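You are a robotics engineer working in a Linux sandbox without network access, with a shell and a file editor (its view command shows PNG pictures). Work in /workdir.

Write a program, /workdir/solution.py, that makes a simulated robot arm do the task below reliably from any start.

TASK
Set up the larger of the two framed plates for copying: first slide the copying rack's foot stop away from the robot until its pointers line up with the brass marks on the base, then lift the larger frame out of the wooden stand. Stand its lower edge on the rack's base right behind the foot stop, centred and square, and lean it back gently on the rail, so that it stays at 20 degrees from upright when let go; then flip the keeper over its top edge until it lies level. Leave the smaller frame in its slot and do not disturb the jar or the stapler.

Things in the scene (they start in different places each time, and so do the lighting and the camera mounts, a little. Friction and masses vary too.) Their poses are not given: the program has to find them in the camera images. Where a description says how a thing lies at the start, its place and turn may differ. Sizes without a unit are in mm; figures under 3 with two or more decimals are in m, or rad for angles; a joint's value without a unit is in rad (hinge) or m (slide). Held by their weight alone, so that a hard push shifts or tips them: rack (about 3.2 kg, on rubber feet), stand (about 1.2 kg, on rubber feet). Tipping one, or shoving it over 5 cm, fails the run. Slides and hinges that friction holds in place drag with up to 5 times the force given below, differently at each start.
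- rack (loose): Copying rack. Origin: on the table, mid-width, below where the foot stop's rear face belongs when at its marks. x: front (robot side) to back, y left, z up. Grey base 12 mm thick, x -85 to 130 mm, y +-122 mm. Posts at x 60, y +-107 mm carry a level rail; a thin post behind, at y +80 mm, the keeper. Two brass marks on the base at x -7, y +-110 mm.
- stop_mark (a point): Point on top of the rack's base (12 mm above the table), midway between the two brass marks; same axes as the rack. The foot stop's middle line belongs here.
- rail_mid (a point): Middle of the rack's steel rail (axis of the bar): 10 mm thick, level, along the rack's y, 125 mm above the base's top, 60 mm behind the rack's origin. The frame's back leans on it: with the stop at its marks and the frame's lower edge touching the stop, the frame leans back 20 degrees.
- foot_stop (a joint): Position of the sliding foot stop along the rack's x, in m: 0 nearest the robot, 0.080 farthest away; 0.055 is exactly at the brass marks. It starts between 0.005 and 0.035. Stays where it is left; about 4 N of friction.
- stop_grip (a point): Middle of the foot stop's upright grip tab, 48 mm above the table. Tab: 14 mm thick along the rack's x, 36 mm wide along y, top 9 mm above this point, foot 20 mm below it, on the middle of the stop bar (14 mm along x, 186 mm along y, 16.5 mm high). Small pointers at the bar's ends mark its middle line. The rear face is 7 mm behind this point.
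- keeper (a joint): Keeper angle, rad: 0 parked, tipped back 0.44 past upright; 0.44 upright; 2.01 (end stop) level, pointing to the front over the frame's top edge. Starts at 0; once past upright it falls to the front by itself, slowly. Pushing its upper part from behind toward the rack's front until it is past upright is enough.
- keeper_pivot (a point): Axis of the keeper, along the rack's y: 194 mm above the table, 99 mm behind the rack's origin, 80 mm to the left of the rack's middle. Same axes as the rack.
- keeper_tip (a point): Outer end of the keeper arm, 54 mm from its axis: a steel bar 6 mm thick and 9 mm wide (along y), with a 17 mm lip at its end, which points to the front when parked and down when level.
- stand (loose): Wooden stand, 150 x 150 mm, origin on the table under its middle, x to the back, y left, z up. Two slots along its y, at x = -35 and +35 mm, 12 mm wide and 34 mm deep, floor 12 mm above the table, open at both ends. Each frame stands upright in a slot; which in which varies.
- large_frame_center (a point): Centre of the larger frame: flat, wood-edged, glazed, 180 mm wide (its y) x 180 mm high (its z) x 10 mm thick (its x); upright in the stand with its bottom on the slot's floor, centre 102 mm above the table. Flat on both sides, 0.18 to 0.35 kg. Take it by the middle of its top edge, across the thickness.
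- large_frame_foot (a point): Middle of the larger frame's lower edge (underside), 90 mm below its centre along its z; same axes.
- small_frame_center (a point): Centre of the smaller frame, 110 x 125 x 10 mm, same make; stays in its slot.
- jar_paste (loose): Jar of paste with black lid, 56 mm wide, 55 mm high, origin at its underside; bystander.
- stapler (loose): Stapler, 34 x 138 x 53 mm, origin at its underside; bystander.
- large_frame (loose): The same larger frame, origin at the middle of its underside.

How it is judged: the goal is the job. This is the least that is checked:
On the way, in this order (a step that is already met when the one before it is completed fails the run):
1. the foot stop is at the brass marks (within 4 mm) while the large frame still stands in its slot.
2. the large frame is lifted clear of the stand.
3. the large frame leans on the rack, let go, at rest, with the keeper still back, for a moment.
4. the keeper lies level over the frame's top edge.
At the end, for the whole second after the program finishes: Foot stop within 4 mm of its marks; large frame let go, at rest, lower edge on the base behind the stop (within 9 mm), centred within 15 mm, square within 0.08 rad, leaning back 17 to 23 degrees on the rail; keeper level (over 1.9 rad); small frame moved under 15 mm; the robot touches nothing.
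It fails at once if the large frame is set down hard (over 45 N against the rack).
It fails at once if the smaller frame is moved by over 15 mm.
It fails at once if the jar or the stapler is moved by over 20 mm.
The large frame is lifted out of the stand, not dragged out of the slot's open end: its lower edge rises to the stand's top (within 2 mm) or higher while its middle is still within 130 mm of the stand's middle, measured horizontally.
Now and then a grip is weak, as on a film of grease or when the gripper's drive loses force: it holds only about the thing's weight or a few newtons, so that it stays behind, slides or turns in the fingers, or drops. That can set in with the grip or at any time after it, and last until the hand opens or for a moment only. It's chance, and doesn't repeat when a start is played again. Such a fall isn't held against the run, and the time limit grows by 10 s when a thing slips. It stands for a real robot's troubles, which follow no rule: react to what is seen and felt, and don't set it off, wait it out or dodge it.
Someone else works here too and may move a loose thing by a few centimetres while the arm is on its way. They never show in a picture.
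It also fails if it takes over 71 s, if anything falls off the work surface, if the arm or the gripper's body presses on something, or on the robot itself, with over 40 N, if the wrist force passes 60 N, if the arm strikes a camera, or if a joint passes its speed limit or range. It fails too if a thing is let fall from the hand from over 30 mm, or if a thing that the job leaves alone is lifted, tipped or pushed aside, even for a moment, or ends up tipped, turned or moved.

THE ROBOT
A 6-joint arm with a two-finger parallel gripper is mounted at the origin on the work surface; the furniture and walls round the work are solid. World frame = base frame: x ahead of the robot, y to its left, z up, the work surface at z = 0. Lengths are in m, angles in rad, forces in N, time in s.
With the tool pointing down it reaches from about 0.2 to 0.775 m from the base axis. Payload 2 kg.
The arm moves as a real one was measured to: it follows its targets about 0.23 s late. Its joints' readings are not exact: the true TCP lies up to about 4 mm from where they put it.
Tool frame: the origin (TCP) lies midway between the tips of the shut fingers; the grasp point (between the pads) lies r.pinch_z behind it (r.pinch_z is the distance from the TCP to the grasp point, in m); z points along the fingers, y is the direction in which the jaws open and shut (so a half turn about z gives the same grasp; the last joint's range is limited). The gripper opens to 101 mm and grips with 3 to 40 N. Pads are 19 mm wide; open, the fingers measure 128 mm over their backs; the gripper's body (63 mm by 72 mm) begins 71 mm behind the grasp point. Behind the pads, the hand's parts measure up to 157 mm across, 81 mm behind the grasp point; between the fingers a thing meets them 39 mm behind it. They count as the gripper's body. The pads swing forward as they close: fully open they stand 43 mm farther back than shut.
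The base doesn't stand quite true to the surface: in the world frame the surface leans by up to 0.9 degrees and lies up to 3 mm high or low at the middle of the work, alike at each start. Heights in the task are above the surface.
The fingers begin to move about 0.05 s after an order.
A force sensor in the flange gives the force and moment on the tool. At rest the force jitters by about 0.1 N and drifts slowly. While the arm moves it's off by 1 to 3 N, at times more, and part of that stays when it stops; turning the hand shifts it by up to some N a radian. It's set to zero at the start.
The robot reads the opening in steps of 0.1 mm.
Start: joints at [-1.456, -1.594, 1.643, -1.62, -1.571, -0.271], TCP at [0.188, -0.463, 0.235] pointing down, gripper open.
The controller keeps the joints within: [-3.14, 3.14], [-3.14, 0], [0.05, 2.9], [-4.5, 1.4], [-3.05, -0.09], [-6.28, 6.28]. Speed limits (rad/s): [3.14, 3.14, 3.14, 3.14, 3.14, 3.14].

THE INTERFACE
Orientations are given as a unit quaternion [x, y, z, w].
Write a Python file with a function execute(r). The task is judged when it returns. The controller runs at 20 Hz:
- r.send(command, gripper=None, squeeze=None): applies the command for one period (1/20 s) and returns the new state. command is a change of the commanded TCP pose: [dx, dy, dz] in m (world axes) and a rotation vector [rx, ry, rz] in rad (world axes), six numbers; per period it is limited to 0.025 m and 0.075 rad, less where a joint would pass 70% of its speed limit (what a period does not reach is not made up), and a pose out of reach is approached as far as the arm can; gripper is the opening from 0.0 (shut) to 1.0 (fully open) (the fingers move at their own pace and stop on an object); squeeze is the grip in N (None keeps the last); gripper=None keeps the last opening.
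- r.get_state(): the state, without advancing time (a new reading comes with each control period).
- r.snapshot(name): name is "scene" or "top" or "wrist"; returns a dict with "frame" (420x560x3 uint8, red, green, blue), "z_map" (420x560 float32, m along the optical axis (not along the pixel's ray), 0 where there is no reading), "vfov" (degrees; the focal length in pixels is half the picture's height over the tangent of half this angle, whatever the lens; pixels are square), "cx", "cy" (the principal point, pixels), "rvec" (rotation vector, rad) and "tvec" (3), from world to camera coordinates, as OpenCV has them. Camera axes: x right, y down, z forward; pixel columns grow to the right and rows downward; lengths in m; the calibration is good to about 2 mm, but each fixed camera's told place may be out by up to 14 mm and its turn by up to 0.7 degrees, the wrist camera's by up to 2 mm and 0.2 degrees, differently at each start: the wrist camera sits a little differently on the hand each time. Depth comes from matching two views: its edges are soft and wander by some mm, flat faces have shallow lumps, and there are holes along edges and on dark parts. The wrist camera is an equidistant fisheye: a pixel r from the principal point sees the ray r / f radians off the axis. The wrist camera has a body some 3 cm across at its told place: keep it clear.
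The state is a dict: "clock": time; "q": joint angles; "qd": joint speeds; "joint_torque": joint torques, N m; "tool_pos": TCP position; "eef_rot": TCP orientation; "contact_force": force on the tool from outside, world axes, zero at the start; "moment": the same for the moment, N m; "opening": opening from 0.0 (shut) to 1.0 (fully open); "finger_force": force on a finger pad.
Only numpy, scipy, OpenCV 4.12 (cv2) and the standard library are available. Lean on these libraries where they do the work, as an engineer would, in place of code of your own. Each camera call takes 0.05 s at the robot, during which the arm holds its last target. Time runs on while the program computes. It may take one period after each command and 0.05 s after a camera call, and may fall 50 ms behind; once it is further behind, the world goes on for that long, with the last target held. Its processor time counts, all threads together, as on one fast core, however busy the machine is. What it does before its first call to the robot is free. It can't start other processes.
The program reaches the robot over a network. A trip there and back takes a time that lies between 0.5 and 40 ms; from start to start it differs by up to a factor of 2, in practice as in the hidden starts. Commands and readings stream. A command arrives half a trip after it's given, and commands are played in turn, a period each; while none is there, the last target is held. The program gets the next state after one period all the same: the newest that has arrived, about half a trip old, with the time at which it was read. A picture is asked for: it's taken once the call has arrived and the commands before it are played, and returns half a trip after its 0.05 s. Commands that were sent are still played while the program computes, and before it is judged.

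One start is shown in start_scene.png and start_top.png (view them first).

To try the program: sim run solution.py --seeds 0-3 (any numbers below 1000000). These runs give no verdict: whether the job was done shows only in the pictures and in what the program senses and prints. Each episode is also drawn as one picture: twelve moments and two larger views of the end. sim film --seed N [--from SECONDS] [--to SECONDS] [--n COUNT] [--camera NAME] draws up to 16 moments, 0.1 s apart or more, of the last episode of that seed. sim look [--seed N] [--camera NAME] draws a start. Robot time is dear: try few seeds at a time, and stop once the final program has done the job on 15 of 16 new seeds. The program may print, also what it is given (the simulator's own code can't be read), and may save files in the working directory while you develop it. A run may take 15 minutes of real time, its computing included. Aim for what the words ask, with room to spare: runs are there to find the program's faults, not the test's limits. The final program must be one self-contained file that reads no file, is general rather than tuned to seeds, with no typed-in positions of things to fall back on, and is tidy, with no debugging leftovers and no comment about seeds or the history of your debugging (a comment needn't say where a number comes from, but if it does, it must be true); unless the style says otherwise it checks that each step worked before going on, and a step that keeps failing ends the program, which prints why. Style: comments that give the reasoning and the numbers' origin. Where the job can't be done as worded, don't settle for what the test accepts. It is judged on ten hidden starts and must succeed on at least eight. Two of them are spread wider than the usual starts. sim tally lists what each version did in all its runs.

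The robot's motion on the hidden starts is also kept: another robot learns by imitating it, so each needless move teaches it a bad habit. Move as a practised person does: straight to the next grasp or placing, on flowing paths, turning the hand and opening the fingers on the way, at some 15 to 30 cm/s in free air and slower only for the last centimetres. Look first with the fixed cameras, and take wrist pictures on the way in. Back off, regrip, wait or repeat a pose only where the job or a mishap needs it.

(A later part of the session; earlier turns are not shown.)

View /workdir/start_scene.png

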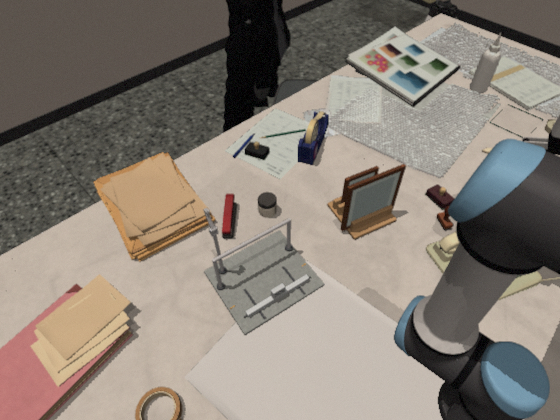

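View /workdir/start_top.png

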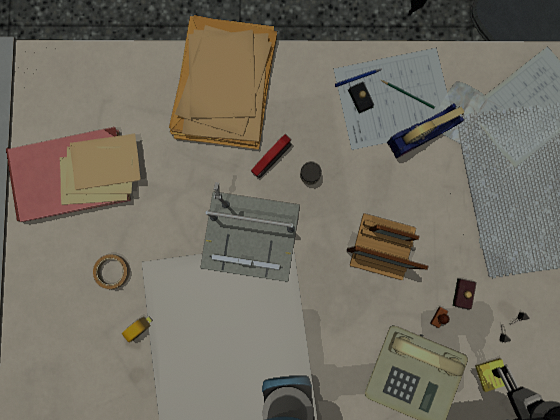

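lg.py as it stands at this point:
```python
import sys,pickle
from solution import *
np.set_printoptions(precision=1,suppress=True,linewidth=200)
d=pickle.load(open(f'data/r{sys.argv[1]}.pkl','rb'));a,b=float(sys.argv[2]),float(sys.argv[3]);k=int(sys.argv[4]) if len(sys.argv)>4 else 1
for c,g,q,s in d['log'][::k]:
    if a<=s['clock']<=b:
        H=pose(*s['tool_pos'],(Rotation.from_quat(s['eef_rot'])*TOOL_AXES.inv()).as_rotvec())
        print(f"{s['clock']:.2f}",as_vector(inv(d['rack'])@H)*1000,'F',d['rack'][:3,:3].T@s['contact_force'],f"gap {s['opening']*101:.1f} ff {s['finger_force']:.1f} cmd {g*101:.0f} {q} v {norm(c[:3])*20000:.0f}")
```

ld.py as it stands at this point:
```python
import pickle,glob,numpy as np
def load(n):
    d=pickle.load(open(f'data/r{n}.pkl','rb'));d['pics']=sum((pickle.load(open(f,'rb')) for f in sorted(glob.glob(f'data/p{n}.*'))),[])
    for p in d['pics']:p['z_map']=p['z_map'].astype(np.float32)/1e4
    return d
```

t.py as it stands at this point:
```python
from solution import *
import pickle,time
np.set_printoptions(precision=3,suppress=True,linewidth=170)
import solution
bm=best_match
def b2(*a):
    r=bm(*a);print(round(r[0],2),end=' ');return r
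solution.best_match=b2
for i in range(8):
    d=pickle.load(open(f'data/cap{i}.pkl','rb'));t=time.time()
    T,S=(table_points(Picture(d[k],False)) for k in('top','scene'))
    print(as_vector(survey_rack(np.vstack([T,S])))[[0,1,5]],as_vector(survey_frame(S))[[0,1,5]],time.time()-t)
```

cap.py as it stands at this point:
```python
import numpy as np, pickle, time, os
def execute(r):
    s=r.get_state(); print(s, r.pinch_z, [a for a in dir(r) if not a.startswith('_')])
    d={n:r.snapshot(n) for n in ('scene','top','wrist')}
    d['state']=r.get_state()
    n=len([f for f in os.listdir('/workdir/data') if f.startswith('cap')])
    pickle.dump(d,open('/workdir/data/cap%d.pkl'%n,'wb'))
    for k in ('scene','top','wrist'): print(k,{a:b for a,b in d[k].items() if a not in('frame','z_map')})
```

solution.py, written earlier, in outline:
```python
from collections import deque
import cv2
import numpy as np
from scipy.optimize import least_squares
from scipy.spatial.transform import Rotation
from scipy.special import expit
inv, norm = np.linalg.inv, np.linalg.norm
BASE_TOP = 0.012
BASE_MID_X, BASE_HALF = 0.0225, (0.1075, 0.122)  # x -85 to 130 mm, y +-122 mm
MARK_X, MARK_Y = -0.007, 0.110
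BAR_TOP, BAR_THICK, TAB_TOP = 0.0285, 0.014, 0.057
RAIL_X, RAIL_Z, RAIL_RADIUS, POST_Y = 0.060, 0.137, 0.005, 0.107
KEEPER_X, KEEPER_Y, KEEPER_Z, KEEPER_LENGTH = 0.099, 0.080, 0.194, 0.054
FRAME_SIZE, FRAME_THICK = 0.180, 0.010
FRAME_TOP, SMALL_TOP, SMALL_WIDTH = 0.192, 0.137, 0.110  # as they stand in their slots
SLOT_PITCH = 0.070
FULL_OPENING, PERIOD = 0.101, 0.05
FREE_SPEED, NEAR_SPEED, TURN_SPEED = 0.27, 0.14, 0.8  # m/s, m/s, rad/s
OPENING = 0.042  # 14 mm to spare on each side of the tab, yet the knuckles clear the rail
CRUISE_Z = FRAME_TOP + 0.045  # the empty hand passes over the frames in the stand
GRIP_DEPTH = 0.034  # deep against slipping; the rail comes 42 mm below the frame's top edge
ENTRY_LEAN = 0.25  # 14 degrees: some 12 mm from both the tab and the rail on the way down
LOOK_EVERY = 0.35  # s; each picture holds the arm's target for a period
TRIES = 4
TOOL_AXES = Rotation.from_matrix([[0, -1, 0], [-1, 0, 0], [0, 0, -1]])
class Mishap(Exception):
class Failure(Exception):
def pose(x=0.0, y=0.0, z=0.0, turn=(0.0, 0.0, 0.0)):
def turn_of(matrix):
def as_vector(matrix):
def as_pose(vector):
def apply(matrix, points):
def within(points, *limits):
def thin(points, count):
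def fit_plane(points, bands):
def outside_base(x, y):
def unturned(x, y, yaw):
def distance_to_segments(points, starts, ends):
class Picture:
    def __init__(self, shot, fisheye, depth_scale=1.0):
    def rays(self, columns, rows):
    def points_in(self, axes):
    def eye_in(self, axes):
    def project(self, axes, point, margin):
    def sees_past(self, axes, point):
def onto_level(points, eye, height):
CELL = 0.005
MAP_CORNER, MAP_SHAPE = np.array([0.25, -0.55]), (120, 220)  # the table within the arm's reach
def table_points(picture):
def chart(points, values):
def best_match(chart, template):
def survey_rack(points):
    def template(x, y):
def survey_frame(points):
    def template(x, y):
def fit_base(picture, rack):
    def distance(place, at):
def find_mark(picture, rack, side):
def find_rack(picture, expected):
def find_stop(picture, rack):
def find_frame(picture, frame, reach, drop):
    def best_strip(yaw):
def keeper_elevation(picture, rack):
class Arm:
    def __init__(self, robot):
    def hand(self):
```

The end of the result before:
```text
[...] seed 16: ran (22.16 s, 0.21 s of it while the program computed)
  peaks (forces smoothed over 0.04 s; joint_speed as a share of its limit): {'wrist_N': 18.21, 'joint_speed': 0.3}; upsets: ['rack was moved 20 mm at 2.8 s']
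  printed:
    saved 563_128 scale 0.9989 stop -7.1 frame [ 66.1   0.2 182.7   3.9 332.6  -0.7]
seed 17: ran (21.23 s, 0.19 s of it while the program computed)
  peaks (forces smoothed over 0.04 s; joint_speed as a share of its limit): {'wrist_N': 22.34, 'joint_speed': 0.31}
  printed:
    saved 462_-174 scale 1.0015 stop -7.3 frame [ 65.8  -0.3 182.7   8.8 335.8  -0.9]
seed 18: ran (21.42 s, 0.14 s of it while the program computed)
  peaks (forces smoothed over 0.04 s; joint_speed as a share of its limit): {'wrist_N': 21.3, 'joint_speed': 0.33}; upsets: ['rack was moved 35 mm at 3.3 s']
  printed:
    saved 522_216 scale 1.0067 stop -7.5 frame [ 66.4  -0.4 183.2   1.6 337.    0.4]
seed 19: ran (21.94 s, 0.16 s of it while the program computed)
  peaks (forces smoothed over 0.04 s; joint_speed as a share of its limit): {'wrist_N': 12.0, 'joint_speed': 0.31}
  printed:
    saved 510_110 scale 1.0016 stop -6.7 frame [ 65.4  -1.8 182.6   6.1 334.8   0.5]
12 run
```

```bash
cd /workdir; grep -v while data/r525_154.txt | sed -n 12,40p; python3 lg.py 525_154 9.5 13.5 2; head -12 data/r522_216.txt;  python3 lg.py 522_216 2.9 5.2 2; grep -c '#' data/r*.txt; sim tally | tail -3
```

View /workdir/pics/film_31_12.png

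```text
7.57 #12 look_at_frame hand [ -14.  -103.7  226.6]  frame* [  32.1 -302.   191.5    0.    -0.   233.1]
7.97 #13 look_at_frame hand [   5.3 -193.7  235.8]  frame* [  31.4 -304.5  192.1    0.     0.   213.6]
8.32 #14 look_at_frame hand [  23.9 -269.3  243.3]  frame* [  31.7 -303.8  192.    -0.    -0.   214.9]
8.72 #15 look_at_frame hand [  31.3 -302.7  233.8]  frame* [  30.9 -300.1  191.9    0.     0.   217.7]
9.07 #16 look_at_frame hand [  31.8 -303.6  196.3]  frame* [  31.2 -301.2  191.7   -0.    -0.   218.2]
9.97 > lift_and_carry
10.52 #17 look_at_grip hand [  31.4 -301.2  187.6]  held [-0.1  0.5  4.5  0.   0.   0. ]
10.62 > back_off
11.12 > take_frame
11.22 #18 look_at_frame hand [  31.7 -301.4  218.4]  frame* [  31.3 -300.8  191.9    0.    -0.   215.9]
11.57 #19 look_at_frame hand [  31.6 -301.3  238. ]  frame* [  31.1 -300.   191.9    0.    -0.   221.9]
11.93 #20 look_at_frame hand [  31.5 -301.   209.1]  frame* [  31.  -300.1  191.8    0.    -0.   220.8]
12.93 > lift_and_carry
13.47 #21 look_at_grip hand [  31.  -300.2  187.6]  held [-0.3 -1.2 33.7  0.   0.   0. ]
13.88 #22 look_at_grip hand [  29.3 -289.6  224.5]  held [-0.3 -1.1 33.8  0.   0.   0. ]
14.28 #23 look_at_grip hand [  16.4 -215.8  230.8]  held [-0.3 -1.1 33.8  0.   0.   0. ]
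14.68 #24 look_at_grip hand [   3.1 -131.   230.8]  held [-0.1 -1.1 33.8  0.   0.   0. ]
15.03 > stand_on_rack
15.07 #25 look_at_grip hand [  3.1 -58.4 230.7]  held [-0.3 -1.1 33.7  0.   0.   0. ]
15.43 #26 look_at_grip hand [ 12.3  -8.2 229. ]  held [-0.2 -1.2 33.8  0.   0.   0. ]
15.82 #27 look_at_grip hand [ 46.6   0.6 214.7]  held [-0.1 -1.1 33.7  0.   0.   0. ]
16.18 #28 look_at_grip hand [ 49.8   0.8 190. ]  held [-0.1 -1.1 33.7  0.   0.   0. ]
18.33 > check_leaning
18.83 #29 look_at_frame hand [ 61.5   0.6 173.9]  frame* [ 65.4  -0.7 182.2  -9.2 332.2  -5.1]
18.83 > flip_keeper
19.23 #30 look_at_rack hand [ 78.2   1.3 206.4] rack* [ 526.1  153.5    0.3  -11.5   -0.7 -132.1] stop -7.1
19.58 #31 look_at_rack hand [107.3   8.2 220.5] rack* [ 526.1  153.9    0.6  -10.2   -0.8 -132.1] stop -7.1
19.98 #32 look_at_rack hand [144.6  37.2 226.9] rack* [ 525.9  154.4    0.5   -9.6   -0.4 -132.1] stop -7.1
9.52 [  30.7 -301.8  162.4   -0.7   -0.4  217.4] F [-0.   0.2  0.3] gap 42.0 ff 0.0 cmd 42 40.0 v 0
9.62 [  30.7 -301.8  160.4   -0.7   -0.5  217.7] F [0.2 0.4 0.5] gap 42.0 ff 0.0 cmd 0 22.0 v 0
9.72 [  30.7 -301.9  159.5   -0.8   -0.6  217.8] F [-0.1  0.3  0.3] gap 30.6 ff 0.0 cmd 0 22.0 v 0
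9.82 [  30.7 -301.9  159.1   -0.8   -0.6  217.9] F [-0.8  0.5  0.4] gap 17.8 ff 0.0 cmd 0 22.0 v 0
9.92 [  30.9 -301.9  159.1   -1.    -1.   217.9] F [-0.7  0.4  3. ] gap 9.5 ff 20.0 cmd 0 22.0 v 0
10.02 [  30.9 -301.9  159.1   -1.    -1.1  217.9] F [-1.   0.5  3.5] gap 9.5 ff 20.1 cmd 0 22.0 v 23
10.12 [  30.7 -301.8  159.3   -0.7   -0.5  217.9] F [-0.4 -0.1 -1.5] gap 9.6 ff 14.1 cmd 0 22.0 v 70
10.22 [  30.6 -301.8  161.6   -0.5   -0.1  217.9] F [-0.1  0.5 -1.9] gap 9.7 ff 9.8 cmd 0 22.0 v 117
10.32 [  30.7 -301.8  167.4   -0.5   -0.   217.9] F [ 1.1  0.3 -1.4] gap 9.7 ff 7.7 cmd 0 22.0 v 140
10.42 [  30.8 -301.9  176.9   -0.5   -0.1  217.9] F [-0.8  0.4 -0.8] gap 9.6 ff 8.3 cmd 0 22.0 v 140
10.52 [  30.9 -301.9  188.8   -0.6   -0.3  217.9] F [-1.2  0.5 -1.1] gap 9.3 ff 8.3 cmd 0 22.0 v 118
10.67 [  31.1 -302.   206.4   -1.    -1.   217.9] F [-0.9  0.3  0.8] gap 0.0 ff 0.0 cmd 42 22.0 v 400
10.77 [  31.3 -302.1  209.4   -1.6   -2.2  217.9] F [-0.5 -0.2  0.6] gap 11.4 ff 0.0 cmd 42 22.0 v 0
10.87 [  31.  -302.   205.9   -0.9   -0.9  217.9] F [-0.6  0.6  0.1] gap 24.2 ff 0.0 cmd 42 22.0 v 47
10.97 [  31.  -301.9  204.6   -0.7   -0.5  217.9] F [-0.5  0.  -0. ] gap 36.8 ff 0.0 cmd 42 22.0 v 93
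11.07 [  31.  -301.9  207.5   -0.7   -0.5  217.9] F [-0.3  0.6 -0. ] gap 42.0 ff 0.0 cmd 42 22.0 v 140
11.17 [  31.1 -302.   214.6   -0.8   -0.7  217.9] F [-0.1 -0.4 -1.4] gap 42.0 ff 0.0 cmd 42 22.0 v 109
11.32 [  31.3 -302.1  229.6   -1.3   -1.6  217.9] F [-0.9  1.1 -0.4] gap 42.0 ff 0.0 cmd 42 22.0 v 39
11.42 [  31.3 -302.   236.8   -1.4   -1.8  217.9] F [-0.7  0.7 -0.2] gap 42.0 ff 0.0 cmd 42 22.0 v 55
11.52 [  31.2 -302.   239.8   -1.5   -1.9  217.8] F [-0.2  0.3  1.2] gap 42.0 ff 0.0 cmd 42 22.0 v 117
11.68 [  30.9 -301.9  233.2   -1.1   -1.2  217.5] F [-0.3  0.8  0.4] gap 42.0 ff 0.0 cmd 42 22.0 v 140
11.78 [  30.9 -301.8  226.1   -1.    -1.1  217.4] F [-0.9  0.4  0.6] gap 42.0 ff 0.0 cmd 42 22.0 v 140
11.88 [  31.  -301.8  216.1   -1.    -1.1  217.5] F [-0.2  0.8 -0.1] gap 42.0 ff 0.0 cmd 42 22.0 v 140
12.03 [  31.  -301.5  197.9   -0.7   -0.6  218.2] F [-0.  -0.7  0.6] gap 42.0 ff 0.0 cmd 42 22.0 v 120
12.12 [  30.9 -301.3  187.7   -0.8   -0.6  218.9] F [0.5 1.1 1.4] gap 42.0 ff 0.0 cmd 42 22.0 v 86
12.22 [  30.9 -301.2  177.9   -0.8   -0.6  219.6] F [-1.6 -0.  -0.4] gap 42.0 ff 0.0 cmd 42 22.0 v 40
12.32 [  30.7 -301.   169.8   -0.7   -0.4  220.1] F [0.  0.2 0.1] gap 42.0 ff 0.0 cmd 42 22.0 v 13
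12.43 [  30.6 -300.9  164.3   -0.6   -0.3  220.3] F [-0.8  0.4 -0.2] gap 42.0 ff 0.0 cmd 42 22.0 v 0
12.53 [  30.6 -300.9  161.4   -0.7   -0.5  220.4] F [-0.3  1.   0.2] gap 42.0 ff 0.0 cmd 42 22.0 v 0
12.62 [  30.5 -300.9  160.    -0.7   -0.6  220.4] F [-0.6  0.8  0.4] gap 36.9 ff 0.0 cmd 0 22.0 v 0
12.72 [  30.5 -300.9  159.4   -0.8   -0.6  220.4] F [-0.8  0.9  0.1] gap 24.3 ff 0.0 cmd 0 22.0 v 0
12.82 [  30.5 -300.8  159.2   -0.8   -0.7  220.4] F [-0.6  0.8  0.4] gap 11.5 ff 0.0 cmd 0 22.0 v 0
12.93 [  30.6 -300.9  159.3   -1.    -1.1  220.4] F [-1.5  0.9  3.3] gap 9.5 ff 20.0 cmd 0 22.0 v 0
13.03 [  30.6 -300.9  159.3   -1.    -1.1  220.4] F [-0.8  1.   1.4] gap 9.5 ff 19.8 cmd 0 22.0 v 47
13.12 [  30.3 -300.7  160.1   -0.4    0.1  220.4] F [-1.   0.9 -3.4] gap 9.5 ff 19.1 cmd 0 22.0 v 93
13.22 [  30.3 -300.7  164.    -0.2    0.4  220.4] F [-0.4  0.3 -3.3] gap 9.5 ff 19.1 cmd 0 22.0 v 140
13.32 [  30.3 -300.8  171.7   -0.2    0.4  220.4] F [ 0.2  1.2 -4. ] gap 9.5 ff 19.1 cmd 0 22.0 v 140
13.43 [  30.5 -300.8  182.6   -0.3    0.3  220.4] F [-0.6  0.4 -3.8] gap 9.5 ff 19.2 cmd 0 22.0 v 140
0.00 > set_stop
2.54 #3 look_at_stop hand [ -87.7 -202.4  230.6] rack* [ 494.4  197.3    4.4   -9.5    0.8 -175.6] stop -37.6
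2.89 #4 look_at_stop hand [ -71.6 -123.5  231.7] rack* [ 493.9  197.9    4.2  -10.3    2.5 -172.9] stop -38.6
3.25 #5 look_at_stop hand [-56.1 -70.3 209.7] rack* [ 493.9  199.1    0.5   -9.3    1.1 -171.1] stop -37.4
3.60 #6 look_at_stop hand [-72.4 -53.6 158.3] rack* [ 524.2  215.9    0.6  -10.4    1.6 -171.4] stop -38.1
3.95 #7 look_at_stop hand [-63.1 -24.8 111.1] rack* [ 523.9  215.9    0.4   -9.2    0.7 -171.1] stop -37.9
4.35 #8 look_at_stop hand [-45.1  -6.4  82.5] rack* [ 524.   216.2    0.4   -9.7    0.9 -171.2] stop -37.7
4.70 #9 look_at_stop hand [-37.7  -0.2  63. ] rack* [ 523.4  215.9    0.3   -9.5    1.6 -171.3] stop -37.3
5.40 #10 look_at_stop hand [-37.1   0.1  39.6] rack* [ 523.5  215.8    0.4   -9.7    0.5 -171.2] stop -37.5
6.60 #11 look_at_stop hand [-7.2  0.3 39.6] rack* [ 523.6  215.7    0.2   -9.8    0.1 -171.2] stop -7.7
7.05 #12 look_at_stop hand [-6.1  0.2 41.8] rack* [ 523.4  215.7    0.3   -9.7    0.6 -171.2] stop -7.5
7.76 > take_frame
3.05 [ -89.  -118.4  230.7    3.3    0.5   15.9] F [0.8 0.5 1.8] gap 42.0 ff 0.0 cmd 42 30.0 v 220
3.15 [ -85.2 -105.2  223.     1.8    0.     5.6] F [ 1.  -0.6  1. ] gap 42.0 ff 0.0 cmd 42 30.0 v 220
3.25 [-81.5 -92.6 210.5   0.9   0.2   0.5] F [1.5 0.2 2. ] gap 42.0 ff 0.0 cmd 42 30.0 v 220
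3.40 [-76.9 -75.4 188.9   0.2   1.1  -2.1] F [0.  0.5 1.3] gap 42.0 ff 0.0 cmd 42 30.0 v 220
3.50 [-74.  -65.1 175.1   0.1   0.8  -2.5] F [-0.2  1.3  0.7] gap 42.0 ff 0.0 cmd 42 30.0 v 220
3.60 [-70.9 -54.  159.5   0.    0.9  -2.1] F [0.1 0.7 0.7] gap 42.0 ff 0.0 cmd 42 30.0 v 182
3.75 [-67.  -39.1 137.   -0.    1.5  -1. ] F [-0.   0.1 -0.3] gap 42.0 ff 0.0 cmd 42 30.0 v 154
3.85 [-64.7 -31.6 124.5   0.2   1.   -0.4] F [-0.4  1.4  1.6] gap 42.0 ff 0.0 cmd 42 30.0 v 129
3.95 [-62.  -25.5 112.    0.2   0.9   0. ] F [-0.5 -0.  -0.8] gap 42.0 ff 0.0 cmd 42 30.0 v 122
4.10 [-56.5 -18.2  96.3  -0.1   1.3   0.3] F [1.1 1.7 0.2] gap 42.0 ff 0.0 cmd 42 30.0 v 101
4.20 [-51.8 -13.6  89.5  -0.1   1.1   0.3] F [ 2.  1. -1.] gap 42.0 ff 0.0 cmd 42 30.0 v 70
4.30 [-46.4  -8.9  85.    0.    1.    0.3] F [ 1.   0.2 -0.1] gap 42.0 ff 0.0 cmd 42 30.0 v 52
4.45 [-40.2  -3.6  79.6   0.3   0.5   0.4] F [ 0.4  0.6 -0.7] gap 42.0 ff 0.0 cmd 42 30.0 v 93
4.55 [-38.3  -1.9  75.3   0.5   0.2   0.4] F [-0.1  0.8  0.9] gap 42.0 ff 0.0 cmd 42 30.0 v 120
4.65 [-37.3  -1.1  68.2   0.5   0.1   0.4] F [1.2 0.8 0.3] gap 42.0 ff 0.0 cmd 42 30.0 v 90
4.80 [-36.9  -0.6  55.2   0.2   0.6   0.4] F [ 0.7  0.2 -0.4] gap 42.0 ff 0.0 cmd 42 30.0 v 44
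4.90 [-36.7  -0.5  49.    0.1   0.7   0.4] F [0.9 1.4 0.6] gap 42.0 ff 0.0 cmd 42 30.0 v 17
5.00 [-36.7  -0.5  44.6   0.1   0.8   0.3] F [ 0.6  0.9 -0.2] gap 42.0 ff 0.0 cmd 42 30.0 v 1
5.10 [-36.7  -0.5  42.    0.1   1.1   0.3] F [ 0.   0.6 -0. ] gap 42.0 ff 0.0 cmd 0 40.0 v 0
5.20 [-36.7  -0.6  40.8   0.1   1.2   0.3] F [0.8 0.1 0.2] gap 30.6 ff 0.0 cmd 0 40.0 v 0
data/r424_227.txt:37
data/r460_-206.txt:32
data/r462_-174.txt:35
data/r465_-200.txt:38
data/r507_179.txt:34
data/r510_110.txt:37
data/r522_216.txt:34
data/r525_154.txt:37
data/r530_-260.txt:35
data/r557_-265.txt:37
data/r563_128.txt:37
data/r576_113.txt:35
version 4, dbg.py: 8 runs, on seeds 1-8; peak wrist force 24 N, highest fall 0 mm, largest shift of a thing to be left alone 0 mm
version 5, dbg.py: 12 runs, on seeds 8-19; peak wrist force 24 N, highest fall 0 mm, largest shift of a thing to be left alone 0 mm
The program as it stands hasn't run.
```

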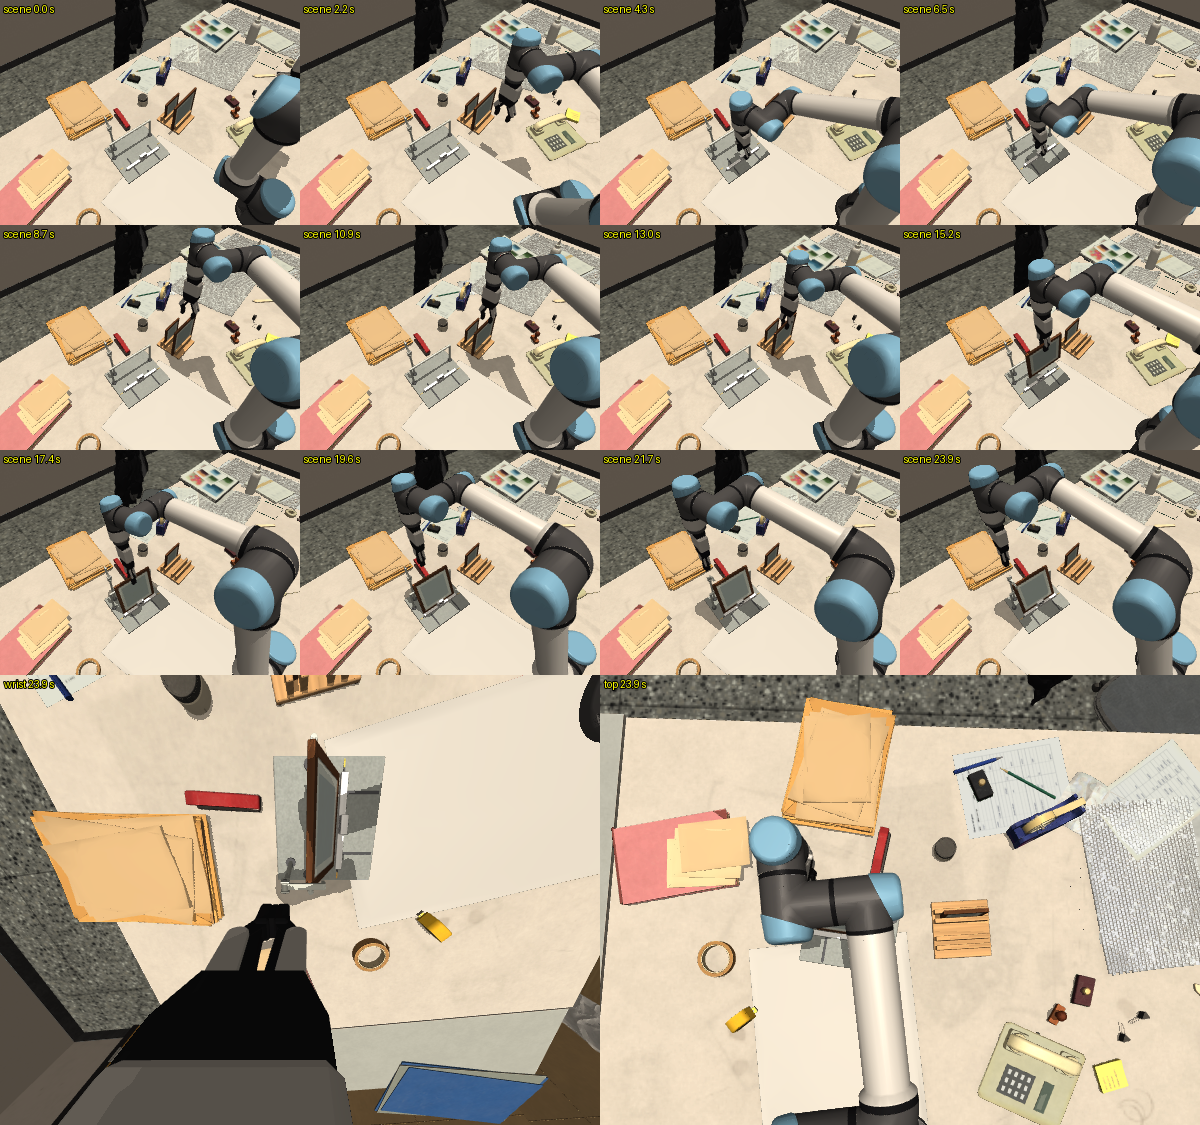

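```bash
cd /workdir; cat > cap2.py <<'E'
import sys;sys.path.insert(0,'/workdir')
import solution as S,numpy as np
def execute(r):
    bm=S.best_match;sc=[]
    def b(*a):
        o=bm(*a);sc.append(round(o[0],2));return o
    S.best_match=b
    j=S.Job(r);a,f=S.as_vector(j.rack),S.as_vector(j.frame)
    k=(j.rack@[.155,.08,0,1])[:2]
    print('X',sc,a[[0,1,5]].round(2),f[[0,1,5]].round(2),'rel',S.as_vector(S.inv(j.rack)@j.frame)[[0,1,5]].round(2),'r',np.hypot(*k).round(3),np.hypot(*f[:2]).round(3))
    open('/workdir/data/starts.txt','a').write(' '.join(map(str,[*a[[0,1,5]],*f[[0,1,5]]]))+'\n')
E
sim run cap2.py --seeds 100-131 | grep -E "^seed.*ran|X|rror" | sed 's/: ran.*//' | paste - -
cat > t.py <<'E'
from solution import *
from ld import load
import glob
for f in glob.glob('data/r*.pkl'):
    n=f[6:-4];d=load(n);i=[int(e.split()[1][1:]) for e in d['ev'] if 'look_at_frame' in e][-1];o=[]
    for p in d['pics'][i:-2]:
        P=Picture(p,True,d['scale']);r,m=find_rack(P,d['rack'])
        if r is None:o.append('-');continue
        s=find_stop(P,r);k=keeper_elevation(P,r);o.append(f"{len(m)}:{s and round(s*1000,1)}/{k and round(float(k),2)}")
    print(n,round(d['stop']*1000,1),*o)
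E
python3 t.py
```

```text
seed 100	    X [0.41, 0.71] [ 0.52 -0.11 -0.2 ] [0.52 0.2  0.25] rel [-0.07  0.31  0.45] r 0.693 0.556
seed 101	    X [0.44, 0.66] [0.44 0.24 0.05] [ 0.64 -0.22 -0.05] rel [ 0.18 -0.46 -0.1 ] r 0.672 0.674
seed 102	    X [0.41, 0.78] [ 0.52 -0.14  0.05] [0.55 0.33 0.6 ] rel [0.05 0.46 0.55] r 0.675 0.638
seed 103	    X [0.41, 0.66] [0.53 0.13 0.15] [ 0.48 -0.26 -0.15] rel [-0.11 -0.37 -0.3 ] r 0.712 0.547
seed 104	    X [0.43, 0.79] [ 0.46 -0.13 -0.1 ] [0.42 0.28 0.15] rel [-0.09  0.4   0.25] r 0.628 0.504
seed 105	    X [0.38, 0.73] [ 0.48 -0.11 -0.05] [0.53 0.22 0.2 ] rel [0.03 0.33 0.25] r 0.642 0.571
seed 106	    X [0.46, 0.48] [ 0.49  0.28 -0.05] [ 0.66 -0.28  0.2 ] rel [ 0.2  -0.56  0.25] r 0.737 0.716
seed 107	    X [0.46, 0.73] [ 0.46 -0.21  0.1 ] [ 0.6   0.15 -0.15] rel [ 0.17  0.34 -0.25] r 0.62 0.615
seed 108	    X [0.43, 0.61] [ 0.54 -0.28  0.  ] [0.42 0.06 0.25] rel [-0.12  0.34  0.25] r 0.72 0.422
seed 109	    X [0.4, 0.68] [ 0.48  0.12 -0.1 ] [ 0.57 -0.22 -0.3 ] rel [ 0.12 -0.33 -0.2 ] r 0.67 0.614
seed 110	    X [0.46, 0.63] [ 0.43  0.19 -0.05] [ 0.5 -0.1  0.1] rel [ 0.08 -0.29  0.15] r 0.648 0.508
seed 111	    X [0.43, 0.64] [ 0.56 -0.29  0.05] [0.64 0.09 0.2 ] rel [0.1  0.38 0.15] r 0.737 0.644
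seed 112	    X [0.41, 0.74] [ 0.55 -0.19 -0.2 ] [ 0.5   0.19 -0.15] rel [-0.12  0.36  0.05] r 0.729 0.533
seed 113	    X [0.45, 0.67] [ 0.52 -0.24  0.05] [ 0.58  0.14 -0.05] rel [ 0.08  0.37 -0.1 ] r 0.69 0.599
seed 114	    X [0.43, 0.72] [0.47 0.26 0.1 ] [ 0.51 -0.25 -0.35] rel [-0.01 -0.52 -0.45] r 0.71 0.567
seed 115	    X [0.43, 0.62] [0.52 0.12 0.1 ] [ 0.6  -0.28 -0.1 ] rel [ 0.04 -0.4  -0.2 ] r 0.702 0.659
seed 116	    X [0.43, 0.72] [ 0.6  -0.12  0.2 ] [ 0.63  0.16 -0.2 ] rel [ 0.08  0.26 -0.4 ] r 0.739 0.652
seed 117	    X [0.43, 0.64] [ 0.56 -0.26 -0.05] [ 0.49  0.12 -0.2 ] rel [-0.09  0.38 -0.15] r 0.741 0.503
seed 118	    X [0.44, 0.47] [ 0.45  0.21 -0.1 ] [ 0.63 -0.07  0.35] rel [ 0.2  -0.26  0.45] r 0.674 0.631
seed 119	    X [0.39, 0.71] [ 0.54 -0.21 -0.1 ] [ 0.46  0.1  -0.3 ] rel [-0.11  0.3  -0.2 ] r 0.719 0.474
seed 120	    X [0.44, 0.67] [ 0.5  -0.29  0.05] [ 0.48  0.09 -0.4 ] rel [-0.    0.38 -0.45] r 0.678 0.486
seed 121	    X [0.42, 0.79] [ 0.51 -0.13  0.  ] [ 0.57  0.17 -0.1 ] rel [ 0.06  0.3  -0.1 ] r 0.665 0.593
seed 122	    X [0.47, 0.69] [ 0.48 -0.24 -0.1 ] [ 0.51  0.23 -0.15] rel [-0.01  0.47 -0.05] r 0.663 0.561
seed 123	    X [0.41, 0.66] [ 0.49  0.2  -0.1 ] [ 0.64 -0.12 -0.15] rel [ 0.18 -0.31 -0.05] r 0.707 0.654
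seed 124	    X [0.38, 0.44] [0.47 0.22 0.1 ] [ 0.48 -0.02  0.45] rel [-0.02 -0.24  0.35] r 0.695 0.478
seed 125	    X [0.43, 0.75] [ 0.57 -0.15 -0.1 ] [0.61 0.27 0.35] rel [-0.    0.43  0.45] r 0.74 0.67
seed 126	    X [0.4, 0.7] [ 0.52 -0.21  0.2 ] [ 0.53  0.17 -0.3 ] rel [ 0.09  0.37 -0.5 ] r 0.662 0.553
seed 127	    X [0.39, 0.68] [ 0.55 -0.13  0.2 ] [0.46 0.1  0.05] rel [-0.04  0.24 -0.15] r 0.684 0.474
seed 128: stopped at 0.10 s: the program stopped with an error, or used up its computing time (0.1 s)	seed 129
    X [0.43, 0.66] [0.54 0.15 0.15] [ 0.51 -0.25 -0.3 ] rel [-0.09 -0.39 -0.45] r 0.728 0.567	seed 130
    X [0.42, 0.63] [0.45 0.18 0.  ] [ 0.45 -0.1  -0.05] rel [-0.01 -0.29 -0.05] r 0.662 0.459	seed 131
    X [0.45, 0.7] [ 0.51 -0.17 -0.15] [ 0.45  0.14 -0.05] rel [-0.1  0.3  0.1] r 0.682 0.474	
563_128 -7.1 1:-5.5/None 1:-3.9/None 2:-4.0/None 2:-4.5/1.84 2:-4.6/0.75 2:-4.5/0.37 2:-3.7/-0.02
525_154 -7.1 1:-4.7/None 1:-4.5/None 2:-5.6/None 2:-4.7/1.85 2:-5.7/0.78 2:-4.6/0.43 2:-5.2/-0.02
530_-260 -7.0 1:-5.0/None 1:-5.3/None 2:-5.6/None 2:-4.9/None 2:-4.1/0.67 2:-3.4/0.26 2:-3.2/-0.0
507_179 -7.6 1:-5.9/None 1:-5.6/None 2:-5.3/None 2:-5.1/None 2:-5.7/0.69 2:-6.2/0.3 2:-5.0/-0.02
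576_113 -7.3 1:-5.5/None 1:-5.1/None 2:-5.1/None 2:-5.3/None 2:-4.3/0.71 2:-5.1/0.32 2:-5.2/-0.02
460_-206 -7.1 1:-4.5/None 1:-6.4/None 2:-6.8/None 2:-3.2/0.99 2:-2.9/0.7 2:-3.2/0.31 2:-3.1/-0.02
522_216 -7.5 1:-5.7/None 1:-5.8/None 2:-6.0/None 2:-5.5/None 2:-4.8/0.76 2:-6.2/0.38 2:-5.9/-0.01
557_-265 -7.4 1:-4.9/None 1:-5.4/None 2:-4.5/None 2:-4.8/1.87 2:-3.8/0.77 2:-4.0/0.42 2:-4.9/-0.01
465_-200 -6.8 1:-4.4/None 1:-4.1/None 2:-4.7/None 2:-4.0/1.83 2:-3.1/0.77 2:-3.1/0.39 2:-3.6/-0.0
462_-174 -7.3 1:-5.8/None 1:-5.0/None 2:-4.8/None 2:-5.0/0.77 2:-4.8/0.39 2:-5.8/-0.01
510_110 -6.7 1:-4.4/None 1:-6.1/None 2:-6.4/None 2:-3.4/0.9 2:-3.5/0.58 2:-4.3/0.17 2:-4.1/-0.02
424_227 -6.5 1:-4.7/None 1:-4.4/None 2:-5.4/None 2:-3.5/None 2:-2.9/0.7 2:-2.7/0.32 2:-4.1/-0.01
```

```bash
cd /workdir; for s in 128 124 118 106 127; do sim run cap.py --seeds $s >/dev/null; done; cat > t.py <<'E'
from solution import *
import pickle,solution
np.set_printoptions(precision=3,suppress=True,linewidth=170)
bm=best_match
def b2(*a):
    r=bm(*a);print(round(r[0],2),as_vector(r[1])[[0,1,5]],end=' | ');return r
solution.best_match=b2;o=[]
for i in range(13):
    d=pickle.load(open(f'data/cap{i}.pkl','rb'))
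    T,S=(table_points(Picture(d[k],False)) for k in('top','scene'))
    survey_rack(np.vstack([T,S]));survey_frame(S);survey_frame(T);survey_frame(np.vstack([T,S]));print()
    if i>=8:
        r=[]
        for k in('scene','top'):
            sl=np.s_[100:330,150:480];z=d[k]['z_map'][sl];im=d[k]['frame'][sl][...,::-1];h=im.copy();h[z==0]=(0,0,255);r+=[im,h]
        o.append(np.hstack(r))
cv2.imwrite('pics/a.png',cv2.resize(np.vstack(o),None,fx=1.4,fy=1.4))
E
python3 t.py
```

View /workdir/pics/a.png

```text
0.44 [ 0.583 -0.163 -0.15 ] | 0.74 [ 0.617  0.218 -0.05 ] | 0.47 [ 0.637  0.208 -0.05 ] | 0.74 [ 0.617  0.218 -0.05 ] | 
0.43 [0.497 0.102 0.15 ] | 0.66 [ 0.438 -0.158 -0.1  ] | 0.06 [ 0.412 -0.173 -0.25 ] | 0.66 [ 0.438 -0.158 -0.1  ] | 
0.45 [ 0.552 -0.233 -0.15 ] | 0.71 [ 0.528  0.227 -0.1  ] | 0.33 [ 0.552  0.232 -0.15 ] | 0.71 [ 0.528  0.227 -0.1  ] | 
0.47 [0.438 0.242 0.   ] | 0.66 [ 0.422 -0.298 -0.2  ] | 0.18 [ 0.432 -0.253 -0.15 ] | 0.7 [ 0.422 -0.298 -0.2  ] | 
0.48 [ 0.562 -0.193 -0.15 ] | 0.77 [0.568 0.297 0.1  ] | 0.5 [0.573 0.287 0.1  ] | 0.88 [0.568 0.302 0.1  ] | 
0.43 [ 0.557  0.142 -0.1  ] | 0.74 [ 0.542 -0.283 -0.3  ] | 0.54 [ 0.532 -0.283 -0.3  ] | 0.8 [ 0.542 -0.278 -0.35 ] | 
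0.47 [ 0.532 -0.243 -0.05 ] | 0.69 [ 0.663  0.193 -0.1  ] | 0.56 [ 0.653  0.177 -0.05 ] | 0.82 [ 0.663  0.193 -0.15 ] | 
0.38 [ 0.492  0.152 -0.1  ] | 0.5 [ 0.518 -0.253  0.05 ] | 0.25 [ 0.542 -0.268  0.05 ] | 0.5 [ 0.518 -0.253  0.05 ] | 
0.48 [0.453 0.213 0.   ] | 0.18 [ 0.598 -0.138  0.6  ] | 0.03 [ 0.562 -0.163  0.   ] | 0.19 [ 0.598 -0.138  0.6  ] | 
0.39 [0.473 0.218 0.1  ] | 0.53 [ 0.478 -0.013  0.5  ] | 0.08 [ 0.518 -0.078  0.4  ] | 0.53 [ 0.478 -0.013  0.5  ] | 
0.44 [ 0.453  0.213 -0.1  ] | 0.53 [ 0.627 -0.068  0.35 ] | 0.45 [ 0.637 -0.068  0.35 ] | 0.62 [ 0.633 -0.068  0.35 ] | 
0.48 [0.488 0.282 0.   ] | 0.51 [ 0.657 -0.283  0.25 ] | 0.61 [ 0.647 -0.283  0.15 ] | 0.67 [ 0.647 -0.283  0.15 ] | 
0.38 [ 0.542 -0.133  0.2  ] | 0.74 [0.463 0.102 0.05 ] | 0.11 [0.488 0.102 0.05 ] | 0.74 [0.463 0.102 0.05 ] |
```

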